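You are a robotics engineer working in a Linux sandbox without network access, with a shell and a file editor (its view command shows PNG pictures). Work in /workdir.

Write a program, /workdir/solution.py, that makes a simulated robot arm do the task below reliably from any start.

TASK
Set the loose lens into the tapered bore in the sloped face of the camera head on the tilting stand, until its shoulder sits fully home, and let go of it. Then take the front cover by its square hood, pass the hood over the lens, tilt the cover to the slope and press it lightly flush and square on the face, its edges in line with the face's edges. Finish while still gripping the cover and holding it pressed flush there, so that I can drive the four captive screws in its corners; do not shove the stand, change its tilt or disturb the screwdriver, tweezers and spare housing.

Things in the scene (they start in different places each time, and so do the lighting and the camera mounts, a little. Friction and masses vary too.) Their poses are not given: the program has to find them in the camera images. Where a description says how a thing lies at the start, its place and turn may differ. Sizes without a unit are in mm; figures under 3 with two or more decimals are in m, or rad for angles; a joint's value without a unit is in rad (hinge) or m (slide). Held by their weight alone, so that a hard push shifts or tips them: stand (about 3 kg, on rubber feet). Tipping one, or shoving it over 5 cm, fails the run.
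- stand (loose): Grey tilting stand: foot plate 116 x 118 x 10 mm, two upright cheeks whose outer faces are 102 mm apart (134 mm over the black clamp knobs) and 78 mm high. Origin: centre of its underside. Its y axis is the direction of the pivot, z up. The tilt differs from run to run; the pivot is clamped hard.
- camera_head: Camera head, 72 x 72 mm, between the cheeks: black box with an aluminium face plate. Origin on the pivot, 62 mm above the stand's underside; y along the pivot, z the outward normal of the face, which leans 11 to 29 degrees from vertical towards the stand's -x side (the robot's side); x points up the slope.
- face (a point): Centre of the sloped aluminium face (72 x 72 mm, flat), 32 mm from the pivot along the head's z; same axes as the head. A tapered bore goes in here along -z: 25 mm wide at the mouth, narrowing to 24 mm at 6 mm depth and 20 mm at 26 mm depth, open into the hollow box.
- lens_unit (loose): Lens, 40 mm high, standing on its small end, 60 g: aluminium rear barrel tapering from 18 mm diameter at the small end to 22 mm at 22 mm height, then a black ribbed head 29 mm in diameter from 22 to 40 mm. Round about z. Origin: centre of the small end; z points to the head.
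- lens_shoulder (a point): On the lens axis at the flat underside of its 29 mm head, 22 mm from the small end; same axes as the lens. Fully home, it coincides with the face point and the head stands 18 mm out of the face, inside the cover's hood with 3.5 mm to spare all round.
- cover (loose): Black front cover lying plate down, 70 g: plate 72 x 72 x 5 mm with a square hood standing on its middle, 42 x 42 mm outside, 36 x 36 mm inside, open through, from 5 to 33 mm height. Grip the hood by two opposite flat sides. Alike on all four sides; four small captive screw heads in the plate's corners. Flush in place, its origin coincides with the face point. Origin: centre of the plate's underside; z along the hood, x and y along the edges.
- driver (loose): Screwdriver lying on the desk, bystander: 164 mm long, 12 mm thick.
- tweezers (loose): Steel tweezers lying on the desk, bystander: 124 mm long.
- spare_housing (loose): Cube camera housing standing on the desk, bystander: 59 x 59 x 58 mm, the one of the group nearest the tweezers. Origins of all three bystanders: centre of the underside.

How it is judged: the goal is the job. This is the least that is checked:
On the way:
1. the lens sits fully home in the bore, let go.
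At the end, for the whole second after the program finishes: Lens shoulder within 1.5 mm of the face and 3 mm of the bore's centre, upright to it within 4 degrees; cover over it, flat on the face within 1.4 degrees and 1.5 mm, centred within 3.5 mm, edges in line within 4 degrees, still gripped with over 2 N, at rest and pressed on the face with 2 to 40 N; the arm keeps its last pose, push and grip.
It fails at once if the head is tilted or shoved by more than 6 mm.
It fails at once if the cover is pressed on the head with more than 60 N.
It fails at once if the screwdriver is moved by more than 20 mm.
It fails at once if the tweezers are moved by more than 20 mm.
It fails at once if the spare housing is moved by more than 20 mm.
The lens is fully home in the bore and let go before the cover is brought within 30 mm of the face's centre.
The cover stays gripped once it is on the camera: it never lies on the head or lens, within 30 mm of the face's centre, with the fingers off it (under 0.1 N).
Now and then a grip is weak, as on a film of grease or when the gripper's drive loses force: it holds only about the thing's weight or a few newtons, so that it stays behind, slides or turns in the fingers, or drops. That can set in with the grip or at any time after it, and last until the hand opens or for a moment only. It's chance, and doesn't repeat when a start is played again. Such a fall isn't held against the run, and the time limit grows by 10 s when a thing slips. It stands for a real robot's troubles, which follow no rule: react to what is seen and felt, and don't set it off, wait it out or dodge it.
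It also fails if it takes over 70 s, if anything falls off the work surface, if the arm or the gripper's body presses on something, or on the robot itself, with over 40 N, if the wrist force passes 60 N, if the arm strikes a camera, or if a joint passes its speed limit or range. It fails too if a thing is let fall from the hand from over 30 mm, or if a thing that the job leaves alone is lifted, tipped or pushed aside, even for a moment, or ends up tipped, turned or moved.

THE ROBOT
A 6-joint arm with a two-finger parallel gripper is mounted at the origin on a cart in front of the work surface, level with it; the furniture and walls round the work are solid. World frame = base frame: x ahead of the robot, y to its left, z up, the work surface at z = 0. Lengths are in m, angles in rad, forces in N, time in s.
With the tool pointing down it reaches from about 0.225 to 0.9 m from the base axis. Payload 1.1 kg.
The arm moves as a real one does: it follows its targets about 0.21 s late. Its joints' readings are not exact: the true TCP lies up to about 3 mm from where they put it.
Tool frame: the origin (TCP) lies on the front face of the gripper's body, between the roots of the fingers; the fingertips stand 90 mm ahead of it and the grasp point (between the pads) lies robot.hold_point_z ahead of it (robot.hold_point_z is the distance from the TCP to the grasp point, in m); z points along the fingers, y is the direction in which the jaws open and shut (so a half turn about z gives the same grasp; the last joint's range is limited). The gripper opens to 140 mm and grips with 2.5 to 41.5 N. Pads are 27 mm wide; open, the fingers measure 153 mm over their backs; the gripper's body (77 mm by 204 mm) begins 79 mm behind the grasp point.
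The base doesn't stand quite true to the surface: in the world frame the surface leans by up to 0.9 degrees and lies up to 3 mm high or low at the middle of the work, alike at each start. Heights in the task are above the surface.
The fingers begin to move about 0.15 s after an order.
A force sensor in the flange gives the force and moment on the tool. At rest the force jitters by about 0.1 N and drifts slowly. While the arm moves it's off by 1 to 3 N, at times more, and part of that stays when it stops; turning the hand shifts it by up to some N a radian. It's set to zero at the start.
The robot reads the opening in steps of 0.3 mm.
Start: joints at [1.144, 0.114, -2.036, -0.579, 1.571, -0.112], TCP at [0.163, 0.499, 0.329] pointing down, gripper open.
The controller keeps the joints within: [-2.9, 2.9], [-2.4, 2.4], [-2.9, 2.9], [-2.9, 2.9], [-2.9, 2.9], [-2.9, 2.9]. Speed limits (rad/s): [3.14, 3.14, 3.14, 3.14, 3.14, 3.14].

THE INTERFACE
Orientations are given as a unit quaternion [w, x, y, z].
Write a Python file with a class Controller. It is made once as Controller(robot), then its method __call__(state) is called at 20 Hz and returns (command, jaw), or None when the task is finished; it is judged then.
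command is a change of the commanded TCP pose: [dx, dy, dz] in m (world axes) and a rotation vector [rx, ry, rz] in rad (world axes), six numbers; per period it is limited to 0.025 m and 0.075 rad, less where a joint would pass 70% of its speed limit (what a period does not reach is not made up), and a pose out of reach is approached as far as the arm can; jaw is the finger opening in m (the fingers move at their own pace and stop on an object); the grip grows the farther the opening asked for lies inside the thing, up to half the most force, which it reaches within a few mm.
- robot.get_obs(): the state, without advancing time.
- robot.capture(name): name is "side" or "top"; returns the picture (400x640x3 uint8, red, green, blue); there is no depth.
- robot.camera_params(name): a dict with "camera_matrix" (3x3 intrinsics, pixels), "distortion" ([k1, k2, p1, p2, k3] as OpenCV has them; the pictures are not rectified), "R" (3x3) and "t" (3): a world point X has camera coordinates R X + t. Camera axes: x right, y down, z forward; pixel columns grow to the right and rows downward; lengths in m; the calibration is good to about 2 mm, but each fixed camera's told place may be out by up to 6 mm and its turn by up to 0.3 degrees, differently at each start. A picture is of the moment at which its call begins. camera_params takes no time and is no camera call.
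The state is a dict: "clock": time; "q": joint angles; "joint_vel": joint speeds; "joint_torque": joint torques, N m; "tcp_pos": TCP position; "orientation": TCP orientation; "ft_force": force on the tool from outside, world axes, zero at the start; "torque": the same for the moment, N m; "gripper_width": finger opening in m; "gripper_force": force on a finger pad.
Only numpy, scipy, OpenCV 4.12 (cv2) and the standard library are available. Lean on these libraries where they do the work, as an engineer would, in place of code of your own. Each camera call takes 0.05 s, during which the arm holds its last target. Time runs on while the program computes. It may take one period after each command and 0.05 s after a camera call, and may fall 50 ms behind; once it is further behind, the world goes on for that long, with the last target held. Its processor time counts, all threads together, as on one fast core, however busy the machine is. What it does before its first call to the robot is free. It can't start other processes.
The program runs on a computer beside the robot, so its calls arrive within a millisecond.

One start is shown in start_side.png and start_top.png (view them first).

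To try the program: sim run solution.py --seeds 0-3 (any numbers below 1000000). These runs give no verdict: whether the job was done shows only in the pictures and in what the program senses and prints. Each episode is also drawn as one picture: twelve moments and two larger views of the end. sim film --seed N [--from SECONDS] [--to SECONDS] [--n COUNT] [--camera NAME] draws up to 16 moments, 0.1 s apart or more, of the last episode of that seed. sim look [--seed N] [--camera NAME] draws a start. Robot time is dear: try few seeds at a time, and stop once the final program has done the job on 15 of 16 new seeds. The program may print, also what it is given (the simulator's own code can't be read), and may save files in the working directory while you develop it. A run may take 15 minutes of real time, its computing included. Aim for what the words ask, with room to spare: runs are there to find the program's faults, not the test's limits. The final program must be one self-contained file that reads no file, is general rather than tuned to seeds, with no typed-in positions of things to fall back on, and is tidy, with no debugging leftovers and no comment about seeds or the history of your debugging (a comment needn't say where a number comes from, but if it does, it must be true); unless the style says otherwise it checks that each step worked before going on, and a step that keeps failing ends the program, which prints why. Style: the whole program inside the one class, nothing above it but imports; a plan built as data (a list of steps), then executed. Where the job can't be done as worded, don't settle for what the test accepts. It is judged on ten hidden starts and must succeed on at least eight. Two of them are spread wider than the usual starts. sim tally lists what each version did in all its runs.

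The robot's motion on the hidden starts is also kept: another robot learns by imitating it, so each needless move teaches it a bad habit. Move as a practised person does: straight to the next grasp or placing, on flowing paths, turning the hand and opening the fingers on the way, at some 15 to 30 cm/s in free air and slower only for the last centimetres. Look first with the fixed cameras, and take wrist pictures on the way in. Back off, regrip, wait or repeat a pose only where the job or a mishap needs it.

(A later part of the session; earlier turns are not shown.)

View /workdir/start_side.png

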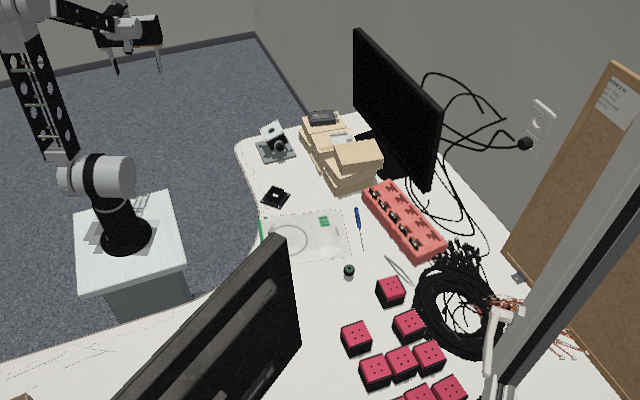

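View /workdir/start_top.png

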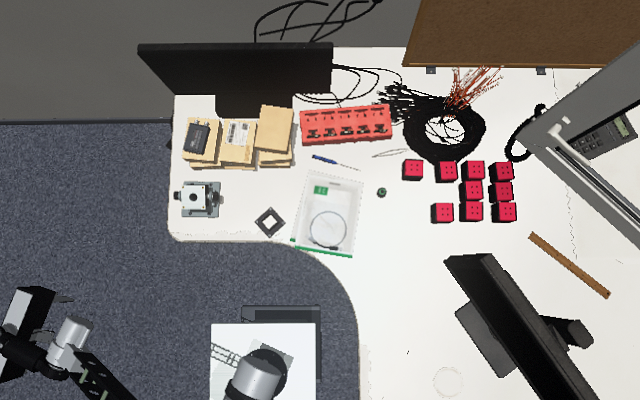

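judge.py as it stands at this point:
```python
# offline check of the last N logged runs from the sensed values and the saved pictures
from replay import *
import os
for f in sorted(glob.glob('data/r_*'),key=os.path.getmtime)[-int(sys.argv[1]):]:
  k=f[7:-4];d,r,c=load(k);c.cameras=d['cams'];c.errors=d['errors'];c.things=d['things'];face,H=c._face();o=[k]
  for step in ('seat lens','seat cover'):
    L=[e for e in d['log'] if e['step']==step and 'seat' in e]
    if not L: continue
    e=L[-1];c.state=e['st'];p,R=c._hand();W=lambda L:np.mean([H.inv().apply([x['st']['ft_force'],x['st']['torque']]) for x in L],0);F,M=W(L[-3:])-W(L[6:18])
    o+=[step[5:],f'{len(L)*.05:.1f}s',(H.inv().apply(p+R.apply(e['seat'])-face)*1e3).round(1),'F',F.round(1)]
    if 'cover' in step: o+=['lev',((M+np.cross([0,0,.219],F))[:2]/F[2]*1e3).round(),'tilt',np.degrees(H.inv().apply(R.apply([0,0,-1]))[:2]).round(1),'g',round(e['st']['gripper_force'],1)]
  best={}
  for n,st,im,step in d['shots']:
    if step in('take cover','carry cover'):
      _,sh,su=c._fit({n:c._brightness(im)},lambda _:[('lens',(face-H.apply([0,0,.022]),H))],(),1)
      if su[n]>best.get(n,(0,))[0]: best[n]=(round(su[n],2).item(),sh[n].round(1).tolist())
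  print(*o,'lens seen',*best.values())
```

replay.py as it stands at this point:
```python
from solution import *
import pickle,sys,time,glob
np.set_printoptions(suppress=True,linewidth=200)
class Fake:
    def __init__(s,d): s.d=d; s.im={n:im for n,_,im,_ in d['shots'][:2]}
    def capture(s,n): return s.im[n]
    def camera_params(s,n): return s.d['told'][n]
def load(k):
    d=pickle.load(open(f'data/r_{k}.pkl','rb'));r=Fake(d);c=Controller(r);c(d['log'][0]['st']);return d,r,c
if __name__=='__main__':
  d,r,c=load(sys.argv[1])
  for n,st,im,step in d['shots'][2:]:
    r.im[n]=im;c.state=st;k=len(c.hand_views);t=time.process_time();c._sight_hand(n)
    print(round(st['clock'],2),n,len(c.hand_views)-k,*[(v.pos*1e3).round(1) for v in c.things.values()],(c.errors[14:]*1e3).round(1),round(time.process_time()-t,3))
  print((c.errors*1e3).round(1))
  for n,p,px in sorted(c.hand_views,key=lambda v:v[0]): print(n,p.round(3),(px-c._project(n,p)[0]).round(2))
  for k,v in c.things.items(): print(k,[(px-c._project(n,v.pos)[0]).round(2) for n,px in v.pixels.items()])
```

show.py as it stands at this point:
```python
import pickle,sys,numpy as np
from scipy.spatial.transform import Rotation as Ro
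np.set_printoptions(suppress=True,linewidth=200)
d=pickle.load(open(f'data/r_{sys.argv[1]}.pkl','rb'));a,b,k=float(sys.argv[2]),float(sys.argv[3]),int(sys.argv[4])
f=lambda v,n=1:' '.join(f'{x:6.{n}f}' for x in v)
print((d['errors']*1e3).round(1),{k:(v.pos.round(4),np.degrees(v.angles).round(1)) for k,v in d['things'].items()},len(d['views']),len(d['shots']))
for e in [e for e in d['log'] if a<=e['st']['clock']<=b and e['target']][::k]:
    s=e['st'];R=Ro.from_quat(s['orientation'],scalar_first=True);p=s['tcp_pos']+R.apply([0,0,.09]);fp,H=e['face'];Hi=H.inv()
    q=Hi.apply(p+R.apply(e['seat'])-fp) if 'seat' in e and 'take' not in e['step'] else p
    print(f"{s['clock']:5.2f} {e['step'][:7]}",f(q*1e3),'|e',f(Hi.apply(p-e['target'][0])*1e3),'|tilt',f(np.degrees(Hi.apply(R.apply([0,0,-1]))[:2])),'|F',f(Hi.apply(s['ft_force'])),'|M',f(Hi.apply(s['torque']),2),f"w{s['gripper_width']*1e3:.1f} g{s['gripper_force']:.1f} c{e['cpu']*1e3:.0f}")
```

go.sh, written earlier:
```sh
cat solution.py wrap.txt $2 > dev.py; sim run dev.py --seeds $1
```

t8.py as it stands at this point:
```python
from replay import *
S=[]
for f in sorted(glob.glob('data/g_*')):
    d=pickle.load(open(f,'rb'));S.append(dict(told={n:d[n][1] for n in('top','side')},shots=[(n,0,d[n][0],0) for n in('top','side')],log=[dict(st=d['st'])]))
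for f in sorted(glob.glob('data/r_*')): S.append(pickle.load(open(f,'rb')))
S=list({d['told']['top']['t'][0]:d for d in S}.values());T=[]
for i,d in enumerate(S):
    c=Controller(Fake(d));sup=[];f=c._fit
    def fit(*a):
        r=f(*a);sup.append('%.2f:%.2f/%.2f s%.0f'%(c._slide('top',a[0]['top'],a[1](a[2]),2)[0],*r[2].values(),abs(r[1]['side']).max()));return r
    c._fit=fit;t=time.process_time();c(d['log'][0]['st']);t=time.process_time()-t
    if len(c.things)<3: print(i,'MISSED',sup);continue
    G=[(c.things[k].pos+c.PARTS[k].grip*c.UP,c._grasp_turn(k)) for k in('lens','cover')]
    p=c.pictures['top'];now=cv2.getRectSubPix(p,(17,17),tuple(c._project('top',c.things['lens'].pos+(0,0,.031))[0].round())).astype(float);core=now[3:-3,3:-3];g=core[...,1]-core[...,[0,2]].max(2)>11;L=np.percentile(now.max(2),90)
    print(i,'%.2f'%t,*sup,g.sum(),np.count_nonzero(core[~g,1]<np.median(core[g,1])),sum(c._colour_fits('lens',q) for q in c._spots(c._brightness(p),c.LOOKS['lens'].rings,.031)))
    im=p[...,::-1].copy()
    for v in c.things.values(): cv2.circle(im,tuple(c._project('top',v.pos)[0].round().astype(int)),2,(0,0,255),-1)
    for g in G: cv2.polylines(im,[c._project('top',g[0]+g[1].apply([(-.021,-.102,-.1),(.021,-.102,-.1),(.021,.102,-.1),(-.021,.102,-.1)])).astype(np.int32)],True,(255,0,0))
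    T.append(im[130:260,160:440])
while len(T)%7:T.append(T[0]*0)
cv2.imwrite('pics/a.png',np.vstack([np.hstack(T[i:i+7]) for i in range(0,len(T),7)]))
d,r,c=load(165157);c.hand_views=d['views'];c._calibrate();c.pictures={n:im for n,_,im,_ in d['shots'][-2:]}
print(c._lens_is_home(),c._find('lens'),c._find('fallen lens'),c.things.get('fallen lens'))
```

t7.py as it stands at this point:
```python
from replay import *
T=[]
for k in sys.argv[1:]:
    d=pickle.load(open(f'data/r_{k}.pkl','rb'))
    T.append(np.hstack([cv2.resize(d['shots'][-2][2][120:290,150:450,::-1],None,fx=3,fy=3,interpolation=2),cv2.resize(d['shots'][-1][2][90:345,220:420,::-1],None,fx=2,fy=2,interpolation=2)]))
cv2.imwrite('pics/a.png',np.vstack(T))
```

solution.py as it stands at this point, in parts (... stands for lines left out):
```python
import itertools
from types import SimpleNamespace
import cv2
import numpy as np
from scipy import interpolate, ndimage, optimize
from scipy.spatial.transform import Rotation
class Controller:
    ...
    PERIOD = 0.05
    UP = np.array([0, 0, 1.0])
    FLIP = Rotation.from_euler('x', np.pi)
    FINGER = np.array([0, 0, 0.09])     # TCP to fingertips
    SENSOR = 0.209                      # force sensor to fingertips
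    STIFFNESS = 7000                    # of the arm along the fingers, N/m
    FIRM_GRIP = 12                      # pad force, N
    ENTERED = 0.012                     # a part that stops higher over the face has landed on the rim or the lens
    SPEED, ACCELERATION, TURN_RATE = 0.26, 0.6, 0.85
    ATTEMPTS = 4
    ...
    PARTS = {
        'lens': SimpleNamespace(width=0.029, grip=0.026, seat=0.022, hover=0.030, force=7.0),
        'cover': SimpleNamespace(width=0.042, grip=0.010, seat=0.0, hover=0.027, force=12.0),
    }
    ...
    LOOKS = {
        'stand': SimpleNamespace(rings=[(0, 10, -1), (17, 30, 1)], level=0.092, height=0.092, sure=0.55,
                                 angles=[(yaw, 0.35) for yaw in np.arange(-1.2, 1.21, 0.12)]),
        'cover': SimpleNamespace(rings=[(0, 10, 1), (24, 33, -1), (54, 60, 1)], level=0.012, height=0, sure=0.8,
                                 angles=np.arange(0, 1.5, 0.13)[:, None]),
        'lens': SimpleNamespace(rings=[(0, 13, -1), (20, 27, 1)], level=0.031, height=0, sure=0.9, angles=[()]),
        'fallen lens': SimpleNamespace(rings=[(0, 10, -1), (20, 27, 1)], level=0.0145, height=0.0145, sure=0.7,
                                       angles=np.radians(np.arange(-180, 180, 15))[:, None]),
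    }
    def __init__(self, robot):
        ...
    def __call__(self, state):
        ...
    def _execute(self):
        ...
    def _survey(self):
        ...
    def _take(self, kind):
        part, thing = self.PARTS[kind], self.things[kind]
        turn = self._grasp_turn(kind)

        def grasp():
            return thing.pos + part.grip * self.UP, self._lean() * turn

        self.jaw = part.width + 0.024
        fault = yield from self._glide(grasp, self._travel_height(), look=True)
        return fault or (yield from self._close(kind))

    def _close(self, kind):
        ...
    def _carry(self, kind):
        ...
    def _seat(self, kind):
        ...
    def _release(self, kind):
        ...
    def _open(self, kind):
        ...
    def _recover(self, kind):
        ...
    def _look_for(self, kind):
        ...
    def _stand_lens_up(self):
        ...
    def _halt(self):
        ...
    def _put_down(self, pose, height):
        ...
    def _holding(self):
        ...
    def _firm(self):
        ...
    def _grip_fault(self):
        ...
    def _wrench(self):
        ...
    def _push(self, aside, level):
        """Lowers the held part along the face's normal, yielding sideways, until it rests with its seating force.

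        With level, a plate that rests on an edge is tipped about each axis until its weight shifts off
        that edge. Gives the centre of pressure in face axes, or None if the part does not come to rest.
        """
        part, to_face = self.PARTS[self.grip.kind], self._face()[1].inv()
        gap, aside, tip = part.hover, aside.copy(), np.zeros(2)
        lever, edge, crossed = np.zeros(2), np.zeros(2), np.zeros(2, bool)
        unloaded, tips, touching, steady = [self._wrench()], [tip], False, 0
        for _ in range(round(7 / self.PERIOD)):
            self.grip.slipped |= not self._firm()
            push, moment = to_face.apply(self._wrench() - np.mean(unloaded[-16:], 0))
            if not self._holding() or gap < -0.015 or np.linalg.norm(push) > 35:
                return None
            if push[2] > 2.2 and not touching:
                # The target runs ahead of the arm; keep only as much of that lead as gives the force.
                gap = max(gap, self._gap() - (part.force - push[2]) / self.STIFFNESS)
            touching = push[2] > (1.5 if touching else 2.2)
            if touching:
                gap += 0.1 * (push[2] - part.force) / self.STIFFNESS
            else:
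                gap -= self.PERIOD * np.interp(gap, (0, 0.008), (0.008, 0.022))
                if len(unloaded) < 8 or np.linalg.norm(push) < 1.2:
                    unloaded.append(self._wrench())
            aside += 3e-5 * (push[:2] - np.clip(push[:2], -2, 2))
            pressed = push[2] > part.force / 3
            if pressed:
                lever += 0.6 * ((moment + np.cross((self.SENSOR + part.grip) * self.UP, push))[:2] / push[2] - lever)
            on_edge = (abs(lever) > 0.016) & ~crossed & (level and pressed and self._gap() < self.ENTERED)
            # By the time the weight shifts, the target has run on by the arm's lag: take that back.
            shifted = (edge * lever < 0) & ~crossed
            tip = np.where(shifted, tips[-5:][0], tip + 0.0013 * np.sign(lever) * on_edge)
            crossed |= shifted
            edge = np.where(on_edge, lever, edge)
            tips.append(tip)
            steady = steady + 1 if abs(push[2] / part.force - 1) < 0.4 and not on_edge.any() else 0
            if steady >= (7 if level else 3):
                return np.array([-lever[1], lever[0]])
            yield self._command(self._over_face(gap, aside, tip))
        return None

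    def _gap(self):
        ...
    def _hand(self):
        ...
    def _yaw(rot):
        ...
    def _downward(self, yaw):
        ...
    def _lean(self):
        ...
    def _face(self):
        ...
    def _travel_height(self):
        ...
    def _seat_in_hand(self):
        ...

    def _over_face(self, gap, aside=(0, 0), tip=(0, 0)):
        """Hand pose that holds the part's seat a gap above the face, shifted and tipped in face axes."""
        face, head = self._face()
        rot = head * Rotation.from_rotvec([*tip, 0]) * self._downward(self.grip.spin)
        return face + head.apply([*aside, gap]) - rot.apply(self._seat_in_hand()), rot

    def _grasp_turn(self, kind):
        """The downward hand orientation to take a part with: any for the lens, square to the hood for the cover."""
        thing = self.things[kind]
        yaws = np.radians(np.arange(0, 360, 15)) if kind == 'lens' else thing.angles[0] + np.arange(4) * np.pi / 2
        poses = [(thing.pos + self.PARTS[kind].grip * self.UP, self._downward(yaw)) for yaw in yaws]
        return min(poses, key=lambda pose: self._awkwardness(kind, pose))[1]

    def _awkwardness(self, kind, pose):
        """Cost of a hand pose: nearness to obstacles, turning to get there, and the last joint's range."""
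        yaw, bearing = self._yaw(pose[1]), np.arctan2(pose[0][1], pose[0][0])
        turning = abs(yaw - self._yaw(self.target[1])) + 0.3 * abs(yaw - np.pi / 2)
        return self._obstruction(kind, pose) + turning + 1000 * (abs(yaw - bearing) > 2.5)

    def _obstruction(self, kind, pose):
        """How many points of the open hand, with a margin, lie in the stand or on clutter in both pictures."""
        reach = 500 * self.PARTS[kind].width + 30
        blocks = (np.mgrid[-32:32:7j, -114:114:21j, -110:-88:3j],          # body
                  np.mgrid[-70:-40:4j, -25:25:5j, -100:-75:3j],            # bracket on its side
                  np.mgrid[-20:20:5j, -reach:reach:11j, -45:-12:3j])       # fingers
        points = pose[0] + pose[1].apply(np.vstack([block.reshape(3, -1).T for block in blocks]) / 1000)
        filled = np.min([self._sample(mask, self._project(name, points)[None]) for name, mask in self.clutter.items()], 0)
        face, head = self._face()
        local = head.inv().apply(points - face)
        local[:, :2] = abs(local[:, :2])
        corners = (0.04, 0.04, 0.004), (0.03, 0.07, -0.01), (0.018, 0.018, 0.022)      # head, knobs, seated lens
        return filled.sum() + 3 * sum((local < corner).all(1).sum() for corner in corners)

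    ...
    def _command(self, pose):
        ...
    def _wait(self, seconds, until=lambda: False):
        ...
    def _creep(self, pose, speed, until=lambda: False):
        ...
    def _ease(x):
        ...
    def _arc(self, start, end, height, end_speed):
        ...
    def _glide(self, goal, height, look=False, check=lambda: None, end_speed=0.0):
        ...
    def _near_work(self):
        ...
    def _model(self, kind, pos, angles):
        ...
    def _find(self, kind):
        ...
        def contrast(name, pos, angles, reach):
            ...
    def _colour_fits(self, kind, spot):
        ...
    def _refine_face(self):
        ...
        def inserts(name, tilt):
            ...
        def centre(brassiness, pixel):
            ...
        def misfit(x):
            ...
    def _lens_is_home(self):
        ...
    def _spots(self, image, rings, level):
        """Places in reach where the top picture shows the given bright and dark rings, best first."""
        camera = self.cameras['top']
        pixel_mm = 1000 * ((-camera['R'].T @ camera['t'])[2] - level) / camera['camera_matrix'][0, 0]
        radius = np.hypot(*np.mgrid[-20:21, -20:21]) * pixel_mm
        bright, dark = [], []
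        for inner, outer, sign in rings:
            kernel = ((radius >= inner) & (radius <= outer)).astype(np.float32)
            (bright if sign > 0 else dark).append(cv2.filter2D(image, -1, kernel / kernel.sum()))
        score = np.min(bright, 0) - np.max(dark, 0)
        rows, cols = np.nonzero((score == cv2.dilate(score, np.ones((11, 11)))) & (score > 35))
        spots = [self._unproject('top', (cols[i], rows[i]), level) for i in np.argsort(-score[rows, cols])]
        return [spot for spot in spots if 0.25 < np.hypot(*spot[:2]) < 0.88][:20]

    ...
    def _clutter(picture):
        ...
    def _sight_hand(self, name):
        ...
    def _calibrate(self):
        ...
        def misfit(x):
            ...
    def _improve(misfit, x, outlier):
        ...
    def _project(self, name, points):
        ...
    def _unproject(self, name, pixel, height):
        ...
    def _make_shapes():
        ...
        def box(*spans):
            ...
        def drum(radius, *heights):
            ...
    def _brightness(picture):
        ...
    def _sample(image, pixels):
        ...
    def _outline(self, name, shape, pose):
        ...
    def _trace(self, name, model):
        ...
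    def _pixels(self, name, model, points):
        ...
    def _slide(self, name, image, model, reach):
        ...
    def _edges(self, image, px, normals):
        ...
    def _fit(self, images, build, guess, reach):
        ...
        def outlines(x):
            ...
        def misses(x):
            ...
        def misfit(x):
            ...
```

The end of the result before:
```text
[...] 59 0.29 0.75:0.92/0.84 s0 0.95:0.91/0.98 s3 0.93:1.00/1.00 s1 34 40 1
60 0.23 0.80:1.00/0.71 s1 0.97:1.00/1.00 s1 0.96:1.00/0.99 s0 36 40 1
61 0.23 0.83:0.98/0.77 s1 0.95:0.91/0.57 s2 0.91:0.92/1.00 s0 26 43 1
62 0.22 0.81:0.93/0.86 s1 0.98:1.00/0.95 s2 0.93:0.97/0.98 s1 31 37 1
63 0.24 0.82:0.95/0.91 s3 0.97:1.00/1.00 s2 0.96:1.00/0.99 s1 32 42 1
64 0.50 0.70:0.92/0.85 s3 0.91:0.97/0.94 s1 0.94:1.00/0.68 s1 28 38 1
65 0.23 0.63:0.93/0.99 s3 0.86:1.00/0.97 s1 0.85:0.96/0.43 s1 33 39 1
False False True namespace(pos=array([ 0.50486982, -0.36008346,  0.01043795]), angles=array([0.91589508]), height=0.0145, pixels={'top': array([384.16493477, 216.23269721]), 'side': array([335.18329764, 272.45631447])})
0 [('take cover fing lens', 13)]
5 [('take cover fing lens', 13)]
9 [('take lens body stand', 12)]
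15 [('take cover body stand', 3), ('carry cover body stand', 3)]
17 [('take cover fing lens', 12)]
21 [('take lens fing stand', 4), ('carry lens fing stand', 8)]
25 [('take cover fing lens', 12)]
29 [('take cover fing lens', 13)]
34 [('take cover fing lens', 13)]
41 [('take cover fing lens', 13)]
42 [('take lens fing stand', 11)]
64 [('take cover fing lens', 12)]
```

```bash
cd /workdir; python3 - <<'E'
s=open('solution.py').read()
a=s.index("    def _grasp_turn(");b=s.index("    def _awkwardness")
s=s[:a]+'''    def _choose_grasp(self, kind):
        """Fingertip height and hand orientation: any turn for the lens; square to the hood, and higher if cramped."""
        thing, low = self.things[kind], self.PARTS[kind].grip
        if kind == 'lens':
            options = [(low, self._downward(yaw)) for yaw in np.radians(np.arange(0, 360, 15))]
        else:
            options = [(height, self._downward(thing.angles[0] + quarter * np.pi / 2))
                       for height in (low, low + 0.008) for quarter in range(4)]
        return min(options, key=lambda o: self._awkwardness(kind, (thing.pos + o[0] * self.UP, o[1])) + 5 * (o[0] > low))

'''+s[b:]
s=s.replace("        turn = self._grasp_turn(kind)\n","        height, turn = self._choose_grasp(kind)\n").replace("return thing.pos + part.grip * self.UP, self._lean()","return thing.pos + height * self.UP, self._lean()")
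s=s.replace("np.cross((self.SENSOR + part.grip) * self.UP, push)","np.cross(arm, push)").replace("        lever, edge, crossed =","        arm = (self.SENSOR + self._seat_in_hand()[2] + part.seat) * self.UP\n        lever, edge, crossed =")
s=s.replace("filled.sum() + 3 * sum","filled.sum() + 6 * sum").replace("(0.03, 0.07, -0.01)","(0.035, 0.075, -0.01)").replace("(score > 35)","(score > 25)")
open('solution.py','w').write(s)
t=open('t8.py').read()
t=t.replace("c._grasp_turn(k)","c._choose_grasp(k)[1]");open('t8.py','w').write(t)
t=open('ends.py').read()
a=t.index("  a,sh,su=");b=t.index("while len")
t=t[:a]+'''  o=[]
  for sx in(-1,1):
      P=face+H.apply([sx*.03,-.03,.0065]);p=c._project('side',P)[0];q=cv2.getRectSubPix(I['side'],(7,7),tuple(p))
      J=np.array([c._project('side',P+H.apply(e*1e-3))[0]-p for e in np.eye(3)[:2]]).T;m=np.zeros(2);G=np.mgrid[-3:4,-3:4][::-1]
      for _ in range(8):
          w=np.clip(q-np.percentile(q,20)-8,0,None)*np.exp(-((G-m[:,None,None])**2).sum(0)/1.6)+1e-9;m=(G*w).sum((1,2))/w.sum()
      o.append(np.linalg.solve(J,m).round(1))
  print(k,'screw-head offsets (x,y) mm',*o,'by joints',(H.inv().apply(hp+hR.apply(d['log'][-1].get('seat',np.zeros(3)))-face)*1e3).round(1))
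'''+t[b:]
open('ends.py','w').write(t)
E
python3 clear.py | grep -v -e '\[\]' -e 'fing lens'; python3 ends.py 4; bash go.sh 20-23 drop.txt | grep -v printed; python3 judge.py 4; python3 ends.py 4
```

```text
15 [('take cover body stand', 7), ('carry cover body stand', 8)]
145246 screw-head offsets (x,y) mm [-0.2  0.8] [ 6.  -4.3] by joints [2.1 1.3 1.9]
186963 screw-head offsets (x,y) mm [-4.5  0.7] [1.6 0.3] by joints [2.1 1.  5.2]
143031 screw-head offsets (x,y) mm [ 1.  -1.2] [ 3.3 -0.7] by joints [2.  0.3 0.5]
159961 screw-head offsets (x,y) mm [-1.1 -0.9] [8.7 0.4] by joints [-0.2  0.1  1. ]
seed 20: ran (39.33 s, 0.13 s of it while the program computed)
  peaks (forces smoothed over 0.04 s; joint_speed as a share of its limit): {'wrist_N': 12.83, 'joint_speed': 0.32}
    6.3 s, carry lens: the grip on the lens is weak
    11.4 s, take lens: the lens is not in the fingers
    Holding the cover flush over the lens, gripped with 21 N.
    log 172366
seed 21: ran (11.97 s, 0.27 s of it while the program computed)
  peaks (forces smoothed over 0.04 s; joint_speed as a share of its limit): {'wrist_N': 2.73, 'joint_speed': 0.21}
    5.5 s, carry lens: the grip on the lens is weak
    Giving up: the lens is not to be seen where it can be taken.
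    log 181057
seed 22: ran (38.03 s, 0.08 s of it while the program computed)
  peaks (forces smoothed over 0.04 s; joint_speed as a share of its limit): {'wrist_N': 17.23, 'joint_speed': 0.39}
    6.6 s, carry lens: the grip on the lens is weak
    26.9 s, release lens: the fingers still touch the lens
    Holding the cover flush over the lens, gripped with 21 N.
    log 165157
seed 23: ran (17.27 s, 0.42 s of it while the program computed)
  peaks (forces smoothed over 0.04 s; joint_speed as a share of its limit): {'wrist_N': 2.7, 'joint_speed': 0.24}
    6.4 s, carry lens: the grip on the lens is weak
    9.0 s, stand lens up: there is no room for the hand
    11.1 s, stand lens up: there is no room for the hand
    13.2 s, stand lens up: there is no room for the hand
    15.3 s, stand lens up: there is no room for the hand
    Giving up: the lens is not to be seen where it can be taken.
    log 196258
seed 20 drawn, picture: /workdir/pics/film_83_20.png
seed 21 drawn, picture: /workdir/pics/film_83_21.png
seed 22 drawn, picture: /workdir/pics/film_83_22.png
seed 23 drawn, picture: /workdir/pics/film_83_23.png
4 run
181057 lens seen
196258 lens seen
172366 lens 2.4s [0.1 1.5 0.5] F [-2.9 -0.4  8.9] cover 2.7s [1.5 0.1 0.4] F [-1.6  0.3  7.8] lev [ 10. -34.] tilt [0.7 0.3] g 20.8 lens seen (1.0, [-0.2, 0.6]) (1.0, [-0.4, 0.4])
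165157 lens 3.2s [-0.4  1.4 -1.3] F [-1.6  0.1  9.3] cover 2.6s [ 1.2  0.3 -0.2] F [-3.2 -0.2 14.3] lev [7. 2.] tilt [-0.  0.] g 20.7 lens seen (1.0, [-0.5, 0.8]) (1.0, [0.1, 0.8])
181057 screw-head offsets (x,y) mm [-0.4  1.2] [-0.9  4. ] by joints [-239.9  257.9  246.6]
196258 screw-head offsets (x,y) mm [2.5 3.1] [-1.9  3.2] by joints [-292.3  269.7  213.2]
172366 screw-head offsets (x,y) mm [-0.5  0.8] [ 0.3 -4.5] by joints [1.5 0.1 0.4]
165157 screw-head offsets (x,y) mm [  0.1 -12.2] [9.2 1.6] by joints [ 1.1  0.3 -0.2]
```

```bash
cd /workdir; cat > t9.py <<'E'
from replay import *
T=[]
for k in sys.argv[1:]:
    d=pickle.load(open(f'data/r_{k}.pkl','rb'));S=[s for s in d['shots'] if s[3].startswith('recover')][:6]
    for a,b in zip(S[::2],S[1::2]):
        o=np.hstack([cv2.resize(a[2][120:290,150:450,::-1],None,fx=2,fy=2,interpolation=2),cv2.resize(b[2][120:347,220:420,::-1],(300,340),interpolation=2)]);cv2.putText(o,f"{k} {a[1]['clock']:.1f}",(5,330),0,.6,(0,255,255));T.append(o)
if len(T)%2:T.append(T[0]*0)
cv2.imwrite('pics/a.png',np.vstack([np.hstack(T[i:i+2]) for i in range(0,len(T),2)]))
E
python3 t9.py 172366 181057 165157 196258; python3 show.py 165157 24.6 27.3 2; python3 show.py 172366 36.3 39 1
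```

View /workdir/pics/a.png

```text
[-0.6 -1.2  3.9  4.5 -0.1 -2.4  1.   1.4 -3.7  4.4  2.2  1.3 -3.2  1.9 -1.1 -0.1 11.2] {'stand': (array([0.5237, 0.1593, 0.0945]), array([12.6, 19.5])), 'lens': (array([ 0.5102, -0.3598, -0.0034]), array([], dtype=float64)), 'cover': (array([ 0.5075, -0.0032,  0.0007]), array([72.])), 'fallen lens': (array([ 0.5072, -0.3612,  0.0108]), array([51.7]))} 35 47
24.63 seat le   -0.2    0.3    7.5 |e   -0.2    0.3    4.2 |tilt    0.0   -0.0 |F   -0.5    1.2   -0.7 |M   0.01   0.28   0.00 w27.8 g20.8 c0
24.73 seat le   -0.2    0.3    5.5 |e   -0.2    0.3    3.5 |tilt    0.0   -0.0 |F    0.0    1.2   -0.3 |M  -0.00   0.28  -0.01 w27.8 g20.8 c0
24.83 seat le   -0.2    0.3    3.8 |e   -0.2    0.3    2.8 |tilt    0.0   -0.0 |F   -0.1    1.3   -0.4 |M  -0.01   0.29   0.01 w27.8 g20.8 c0
24.93 seat le   -0.2    0.3    2.3 |e   -0.2    0.3    2.3 |tilt    0.0   -0.0 |F   -0.3    1.2   -0.8 |M  -0.01   0.27   0.02 w27.8 g20.8 c1
25.03 seat le   -0.2    0.3    1.1 |e   -0.2    0.3    1.9 |tilt    0.0   -0.0 |F   -0.8    1.0   -0.2 |M   0.00   0.29   0.01 w27.8 g20.8 c0
25.13 seat le   -0.2    0.3    0.1 |e   -0.2    0.3    1.7 |tilt    0.0   -0.0 |F   -0.8    1.3   -0.6 |M  -0.00   0.31   0.04 w27.8 g20.8 c0
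25.23 seat le   -0.2    0.3   -0.8 |e   -0.2    0.3    1.6 |tilt    0.0   -0.0 |F   -1.2    0.2    1.0 |M   0.02   0.41   0.02 w27.8 g22.1 c0
25.33 seat le   -0.0    0.4   -0.9 |e    0.3    0.4   -0.9 |tilt   -0.1   -0.0 |F   -8.5    0.4   15.8 |M   0.01   2.09   0.01 w27.8 g28.8 c0
25.43 seat le   -0.0    0.4   -0.9 |e    0.6    0.4   -1.1 |tilt   -0.1   -0.0 |F   -7.4    0.5   15.0 |M   0.01   1.89   0.01 w27.8 g28.3 c0
25.53 seat le   -0.1    0.4   -0.8 |e    0.7    0.4   -1.1 |tilt   -0.1   -0.0 |F   -4.2    0.2    6.1 |M  -0.05   1.16   0.08 w27.8 g23.4 c0
25.63 seat le   -0.1    0.4   -0.8 |e    0.6    0.4   -0.9 |tilt   -0.1   -0.0 |F   -2.4    0.2    2.1 |M  -0.09   0.74   0.05 w27.8 g21.8 c0
25.73 seat le   -0.1    0.4   -0.7 |e    0.7    0.4   -0.0 |tilt   -0.0   -0.0 |F   -0.6    1.0   -0.8 |M  -0.02   0.28  -0.01 w27.8 g20.8 c0
25.83 seat le   -0.1    0.4   -0.6 |e    0.7    0.4    0.8 |tilt   -0.1   -0.0 |F   -0.1    1.1   -0.5 |M   0.00   0.29   0.01 w27.8 g20.8 c0
25.93 seat le   -0.3    0.4   -0.7 |e    0.4    0.4    1.6 |tilt   -0.0   -0.0 |F    0.1    0.9   -0.6 |M   0.01   0.27   0.01 w27.8 g20.8 c0
26.03 seat le   -0.3    0.4   -0.8 |e    0.5    0.4    0.5 |tilt   -0.1   -0.0 |F   -2.5    1.4    7.9 |M   0.07   0.92   0.01 w27.8 g24.8 c0
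26.13 seat le   -0.3    0.4   -0.9 |e    0.6    0.4    0.3 |tilt   -0.1   -0.0 |F   -3.0    0.8   10.1 |M   0.06   1.05   0.02 w27.8 g25.8 c0
26.23 seat le   -0.3    0.4   -0.9 |e    0.6    0.4    0.2 |tilt   -0.1   -0.0 |F   -3.2    0.7   10.0 |M   0.07   1.03  -0.00 w27.8 g25.8 c0
26.33 seat le   -0.3    0.4   -0.9 |e    0.6    0.4    0.1 |tilt   -0.1   -0.0 |F   -2.9    0.6    9.8 |M   0.06   0.94   0.01 w27.8 g25.8 c0
26.43 seat le   -0.3    0.4   -0.9 |e    0.6    0.4    0.0 |tilt   -0.1   -0.0 |F   -2.3    0.9    9.7 |M   0.06   0.90   0.03 w27.8 g25.8 c0
26.53 seat le   -0.3    0.4   -0.9 |e    0.6    0.4   -0.1 |tilt   -0.1   -0.0 |F   -2.0    0.9    9.7 |M   0.05   0.86   0.02 w27.8 g25.8 c0
26.63 seat le   -0.3    0.4   -0.8 |e    0.6    0.4   -0.1 |tilt   -0.1   -0.0 |F   -1.7    0.8    7.7 |M   0.04   0.74   0.02 w27.8 g24.8 c0
26.73 release  522.0  160.1   96.7 |e    0.6    0.4   -0.1 |tilt   -0.1   -0.0 |F   -1.5    0.7    6.7 |M   0.04   0.68   0.03 w27.8 g24.3 c0
26.83 release  522.0  160.1   96.7 |e    0.6    0.4   -0.1 |tilt   -0.1   -0.0 |F   -1.3    1.1    6.3 |M   0.04   0.63   0.02 w27.8 g24.1 c0
26.93 recover  522.3  159.6   96.9 |e    0.1   -0.0    0.0 |tilt   -0.2    0.1 |F    2.1   -2.3    3.9 |M  -0.64  -0.17   0.01 w41.2 g2.1 c0
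27.03 recover  522.4  159.6   96.9 |e    0.1   -0.0    0.0 |tilt   -0.2    0.1 |F    1.9   -2.7    3.9 |M  -0.69  -0.15   0.02 w53.2 g2.3 c0
27.13 recover  522.4  159.6   96.9 |e    0.1   -0.0    0.0 |tilt   -0.2    0.1 |F    1.9   -2.3    4.1 |M  -0.66  -0.11   0.02 w54.6 g2.2 c0
27.23 recover  522.4  159.6   96.9 |e    0.1   -0.0    0.0 |tilt   -0.2    0.1 |F    1.3   -2.4    2.9 |M  -0.61  -0.03   0.02 w54.9 g1.9 c0
[-2.1  1.6 -1.6  4.4 -2.3 -1.8  0.9 -1.9  0.3 -2.1  3.2  1.2 -0.9  0.4  0.7  1.   7.6] {'stand': (array([0.5205, 0.2278, 0.0955]), array([ 9.6, 19.1])), 'lens': (array([ 0.4429, -0.2909, -0.0008]), array([], dtype=float64)), 'cover': (array([0.4946, 0.0022, 0.0014]), array([65.7])), 'fallen lens': (array([ 0.4432, -0.2889,  0.0136]), array([72.4]))} 37 47
36.33 seat co   -0.6    0.3    9.0 |e   -0.6    0.3    4.6 |tilt    0.1    0.0 |F   -3.6   -1.0   -0.3 |M  -0.02   0.32  -0.04 w42.0 g20.7 c0
36.38 seat co   -0.6    0.4    7.9 |e   -0.6    0.4    4.3 |tilt    0.1    0.0 |F   -4.4   -0.6   -0.2 |M  -0.02   0.33  -0.03 w42.0 g20.7 c0
36.43 seat co   -0.6    0.4    6.8 |e   -0.6    0.4    4.0 |tilt    0.1    0.0 |F   -4.4   -0.9   -0.5 |M  -0.02   0.33  -0.04 w42.0 g20.7 c0
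36.48 seat co   -0.7    0.5    5.8 |e   -0.7    0.5    3.6 |tilt    0.1    0.0 |F   -4.7   -0.8   -0.5 |M  -0.02   0.32  -0.05 w42.0 g20.7 c0
36.53 seat co   -0.7    0.5    4.9 |e   -0.7    0.5    3.3 |tilt    0.1    0.0 |F   -3.9   -1.2   -0.3 |M  -0.02   0.31  -0.04 w42.0 g20.7 c0
36.58 seat co   -0.7    0.6    4.1 |e   -0.7    0.6    3.0 |tilt    0.1    0.0 |F   -4.3   -0.6   -0.4 |M  -0.01   0.32  -0.03 w42.0 g20.7 c0
36.63 seat co   -0.7    0.6    3.3 |e   -0.7    0.6    2.7 |tilt    0.1    0.0 |F   -4.0   -1.0   -0.4 |M  -0.02   0.32  -0.04 w42.0 g20.7 c1
36.68 seat co   -0.7    0.5    2.6 |e   -0.7    0.5    2.4 |tilt    0.1    0.0 |F   -4.5   -1.2   -0.4 |M  -0.01   0.31  -0.04 w42.0 g20.7 c0
36.73 seat co   -0.6    0.4    1.9 |e   -0.6    0.4    2.2 |tilt    0.1    0.0 |F   -4.8   -0.8   -0.2 |M  -0.02   0.33  -0.05 w42.0 g20.7 c1
36.78 seat co   -0.6    0.3    1.3 |e   -0.6    0.3    2.0 |tilt    0.1    0.0 |F   -4.3   -0.8   -0.2 |M  -0.01   0.32  -0.04 w42.0 g20.7 c0
36.83 seat co   -0.6    0.2    0.8 |e   -0.6    0.2    1.8 |tilt    0.1    0.0 |F   -3.9   -0.6   -0.1 |M  -0.01   0.32  -0.04 w42.0 g20.7 c0
36.88 seat co   -0.2    0.3    0.6 |e   -0.2    0.2    0.6 |tilt   -0.0    0.0 |F   -5.6   -0.4    8.1 |M  -0.17   0.97  -0.04 w42.0 g20.7 c1
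36.93 seat co    0.3    0.3    0.7 |e    0.3    0.3    0.6 |tilt   -0.1   -0.0 |F   -6.3   -0.7   11.0 |M  -0.22   1.18  -0.03 w42.0 g20.7 c0
36.98 seat co    0.6    0.4    0.7 |e    0.6    0.3    0.6 |tilt   -0.2   -0.0 |F   -6.2   -0.5   12.2 |M  -0.24   1.28  -0.04 w42.0 g20.7 c0
37.03 seat co    0.8    0.4    0.7 |e    0.7    0.3    0.6 |tilt   -0.2   -0.0 |F   -6.3   -0.7   10.8 |M  -0.21   1.18  -0.03 w42.0 g20.7 c0
37.08 seat co    1.0    0.4    0.7 |e    0.9    0.3    0.7 |tilt   -0.2   -0.0 |F   -6.1   -0.0   10.7 |M  -0.12   1.13  -0.05 w42.0 g20.7 c0
37.13 seat co    1.0    0.4    0.6 |e    0.9    0.3    0.6 |tilt   -0.1    0.0 |F   -6.9    0.3   13.9 |M  -0.01   1.46  -0.07 w42.0 g20.7 c1
37.18 seat co    1.1    0.2    0.6 |e    1.0    0.2    0.6 |tilt   -0.1    0.0 |F   -6.2    0.2   11.3 |M   0.11   1.16  -0.06 w42.0 g20.7 c0
37.23 seat co    1.2    0.2    0.6 |e    1.1    0.1    0.5 |tilt   -0.0    0.1 |F   -6.4    0.3   11.0 |M   0.19   1.15  -0.06 w42.0 g20.7 c0
37.28 seat co    1.2    0.2    0.6 |e    1.1    0.1    0.5 |tilt    0.1    0.1 |F   -5.8    0.5   10.3 |M   0.25   1.08  -0.06 w42.0 g20.7 c0
37.33 seat co    1.2    0.1    0.5 |e    1.1    0.1    0.5 |tilt    0.1    0.2 |F   -5.6    0.3    9.9 |M   0.28   1.03  -0.04 w42.0 g20.7 c0
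37.38 seat co    1.2    0.1    0.5 |e    1.1    0.1    0.5 |tilt    0.2    0.2 |F   -5.7    0.3    9.6 |M   0.29   0.98  -0.05 w42.0 g20.7 c0
37.43 seat co    1.2    0.1    0.5 |e    1.1    0.1    0.5 |tilt    0.3    0.2 |F   -5.6    0.4    9.0 |M   0.31   0.94  -0.05 w42.0 g20.7 c0
37.48 seat co    1.2    0.1    0.4 |e    1.1    0.1    0.5 |tilt    0.4    0.3 |F   -5.0    0.1    8.5 |M   0.34   0.88  -0.04 w42.0 g20.7 c0
37.53 seat co    1.2    0.1    0.4 |e    1.1    0.1    0.5 |tilt    0.4    0.3 |F   -5.3    0.5    8.3 |M   0.34   0.85  -0.05 w42.0 g20.7 c0
37.58 seat co    1.2    0.2    0.4 |e    1.1    0.1    0.5 |tilt    0.5    0.3 |F   -5.2    0.2    8.4 |M   0.34   0.81  -0.05 w42.0 g20.7 c0
37.63 seat co    1.2    0.2    0.4 |e    1.2    0.1    0.6 |tilt    0.6    0.3 |F   -5.4   -0.3    7.8 |M   0.27   0.63  -0.02 w42.0 g20.7 c0
37.68 seat co    1.3    0.1    0.4 |e    1.3    0.1    0.7 |tilt    0.6    0.3 |F   -5.5   -0.7    7.5 |M   0.20   0.46  -0.02 w42.0 g20.8 c0
37.73 seat co    1.4    0.1    0.4 |e    1.4    0.1    0.7 |tilt    0.7    0.3 |F   -5.6   -0.6    8.0 |M   0.15   0.44  -0.02 w42.0 g20.8 c0
37.78 seat co    1.5    0.1    0.4 |e    1.5    0.1    0.8 |tilt    0.7    0.3 |F   -5.7   -0.7    7.8 |M   0.12   0.42  -0.01 w42.0 g20.8 c0
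37.83 seat co    1.5    0.1    0.4 |e    1.5    0.1    0.9 |tilt    0.7    0.3 |F   -5.3   -0.5    7.3 |M   0.12   0.41  -0.01 w42.0 g20.8 c0
37.88 seat co    1.5    0.1    0.4 |e    1.5    0.1    0.9 |tilt    0.7    0.3 |F   -5.7   -0.5    7.5 |M   0.11   0.40  -0.02 w42.0 g20.8 c1
37.93 seat co    1.5    0.1    0.4 |e    1.5    0.1    0.9 |tilt    0.7    0.3 |F   -5.5   -0.5    7.5 |M   0.11   0.42  -0.02 w42.0 g20.8 c0
```

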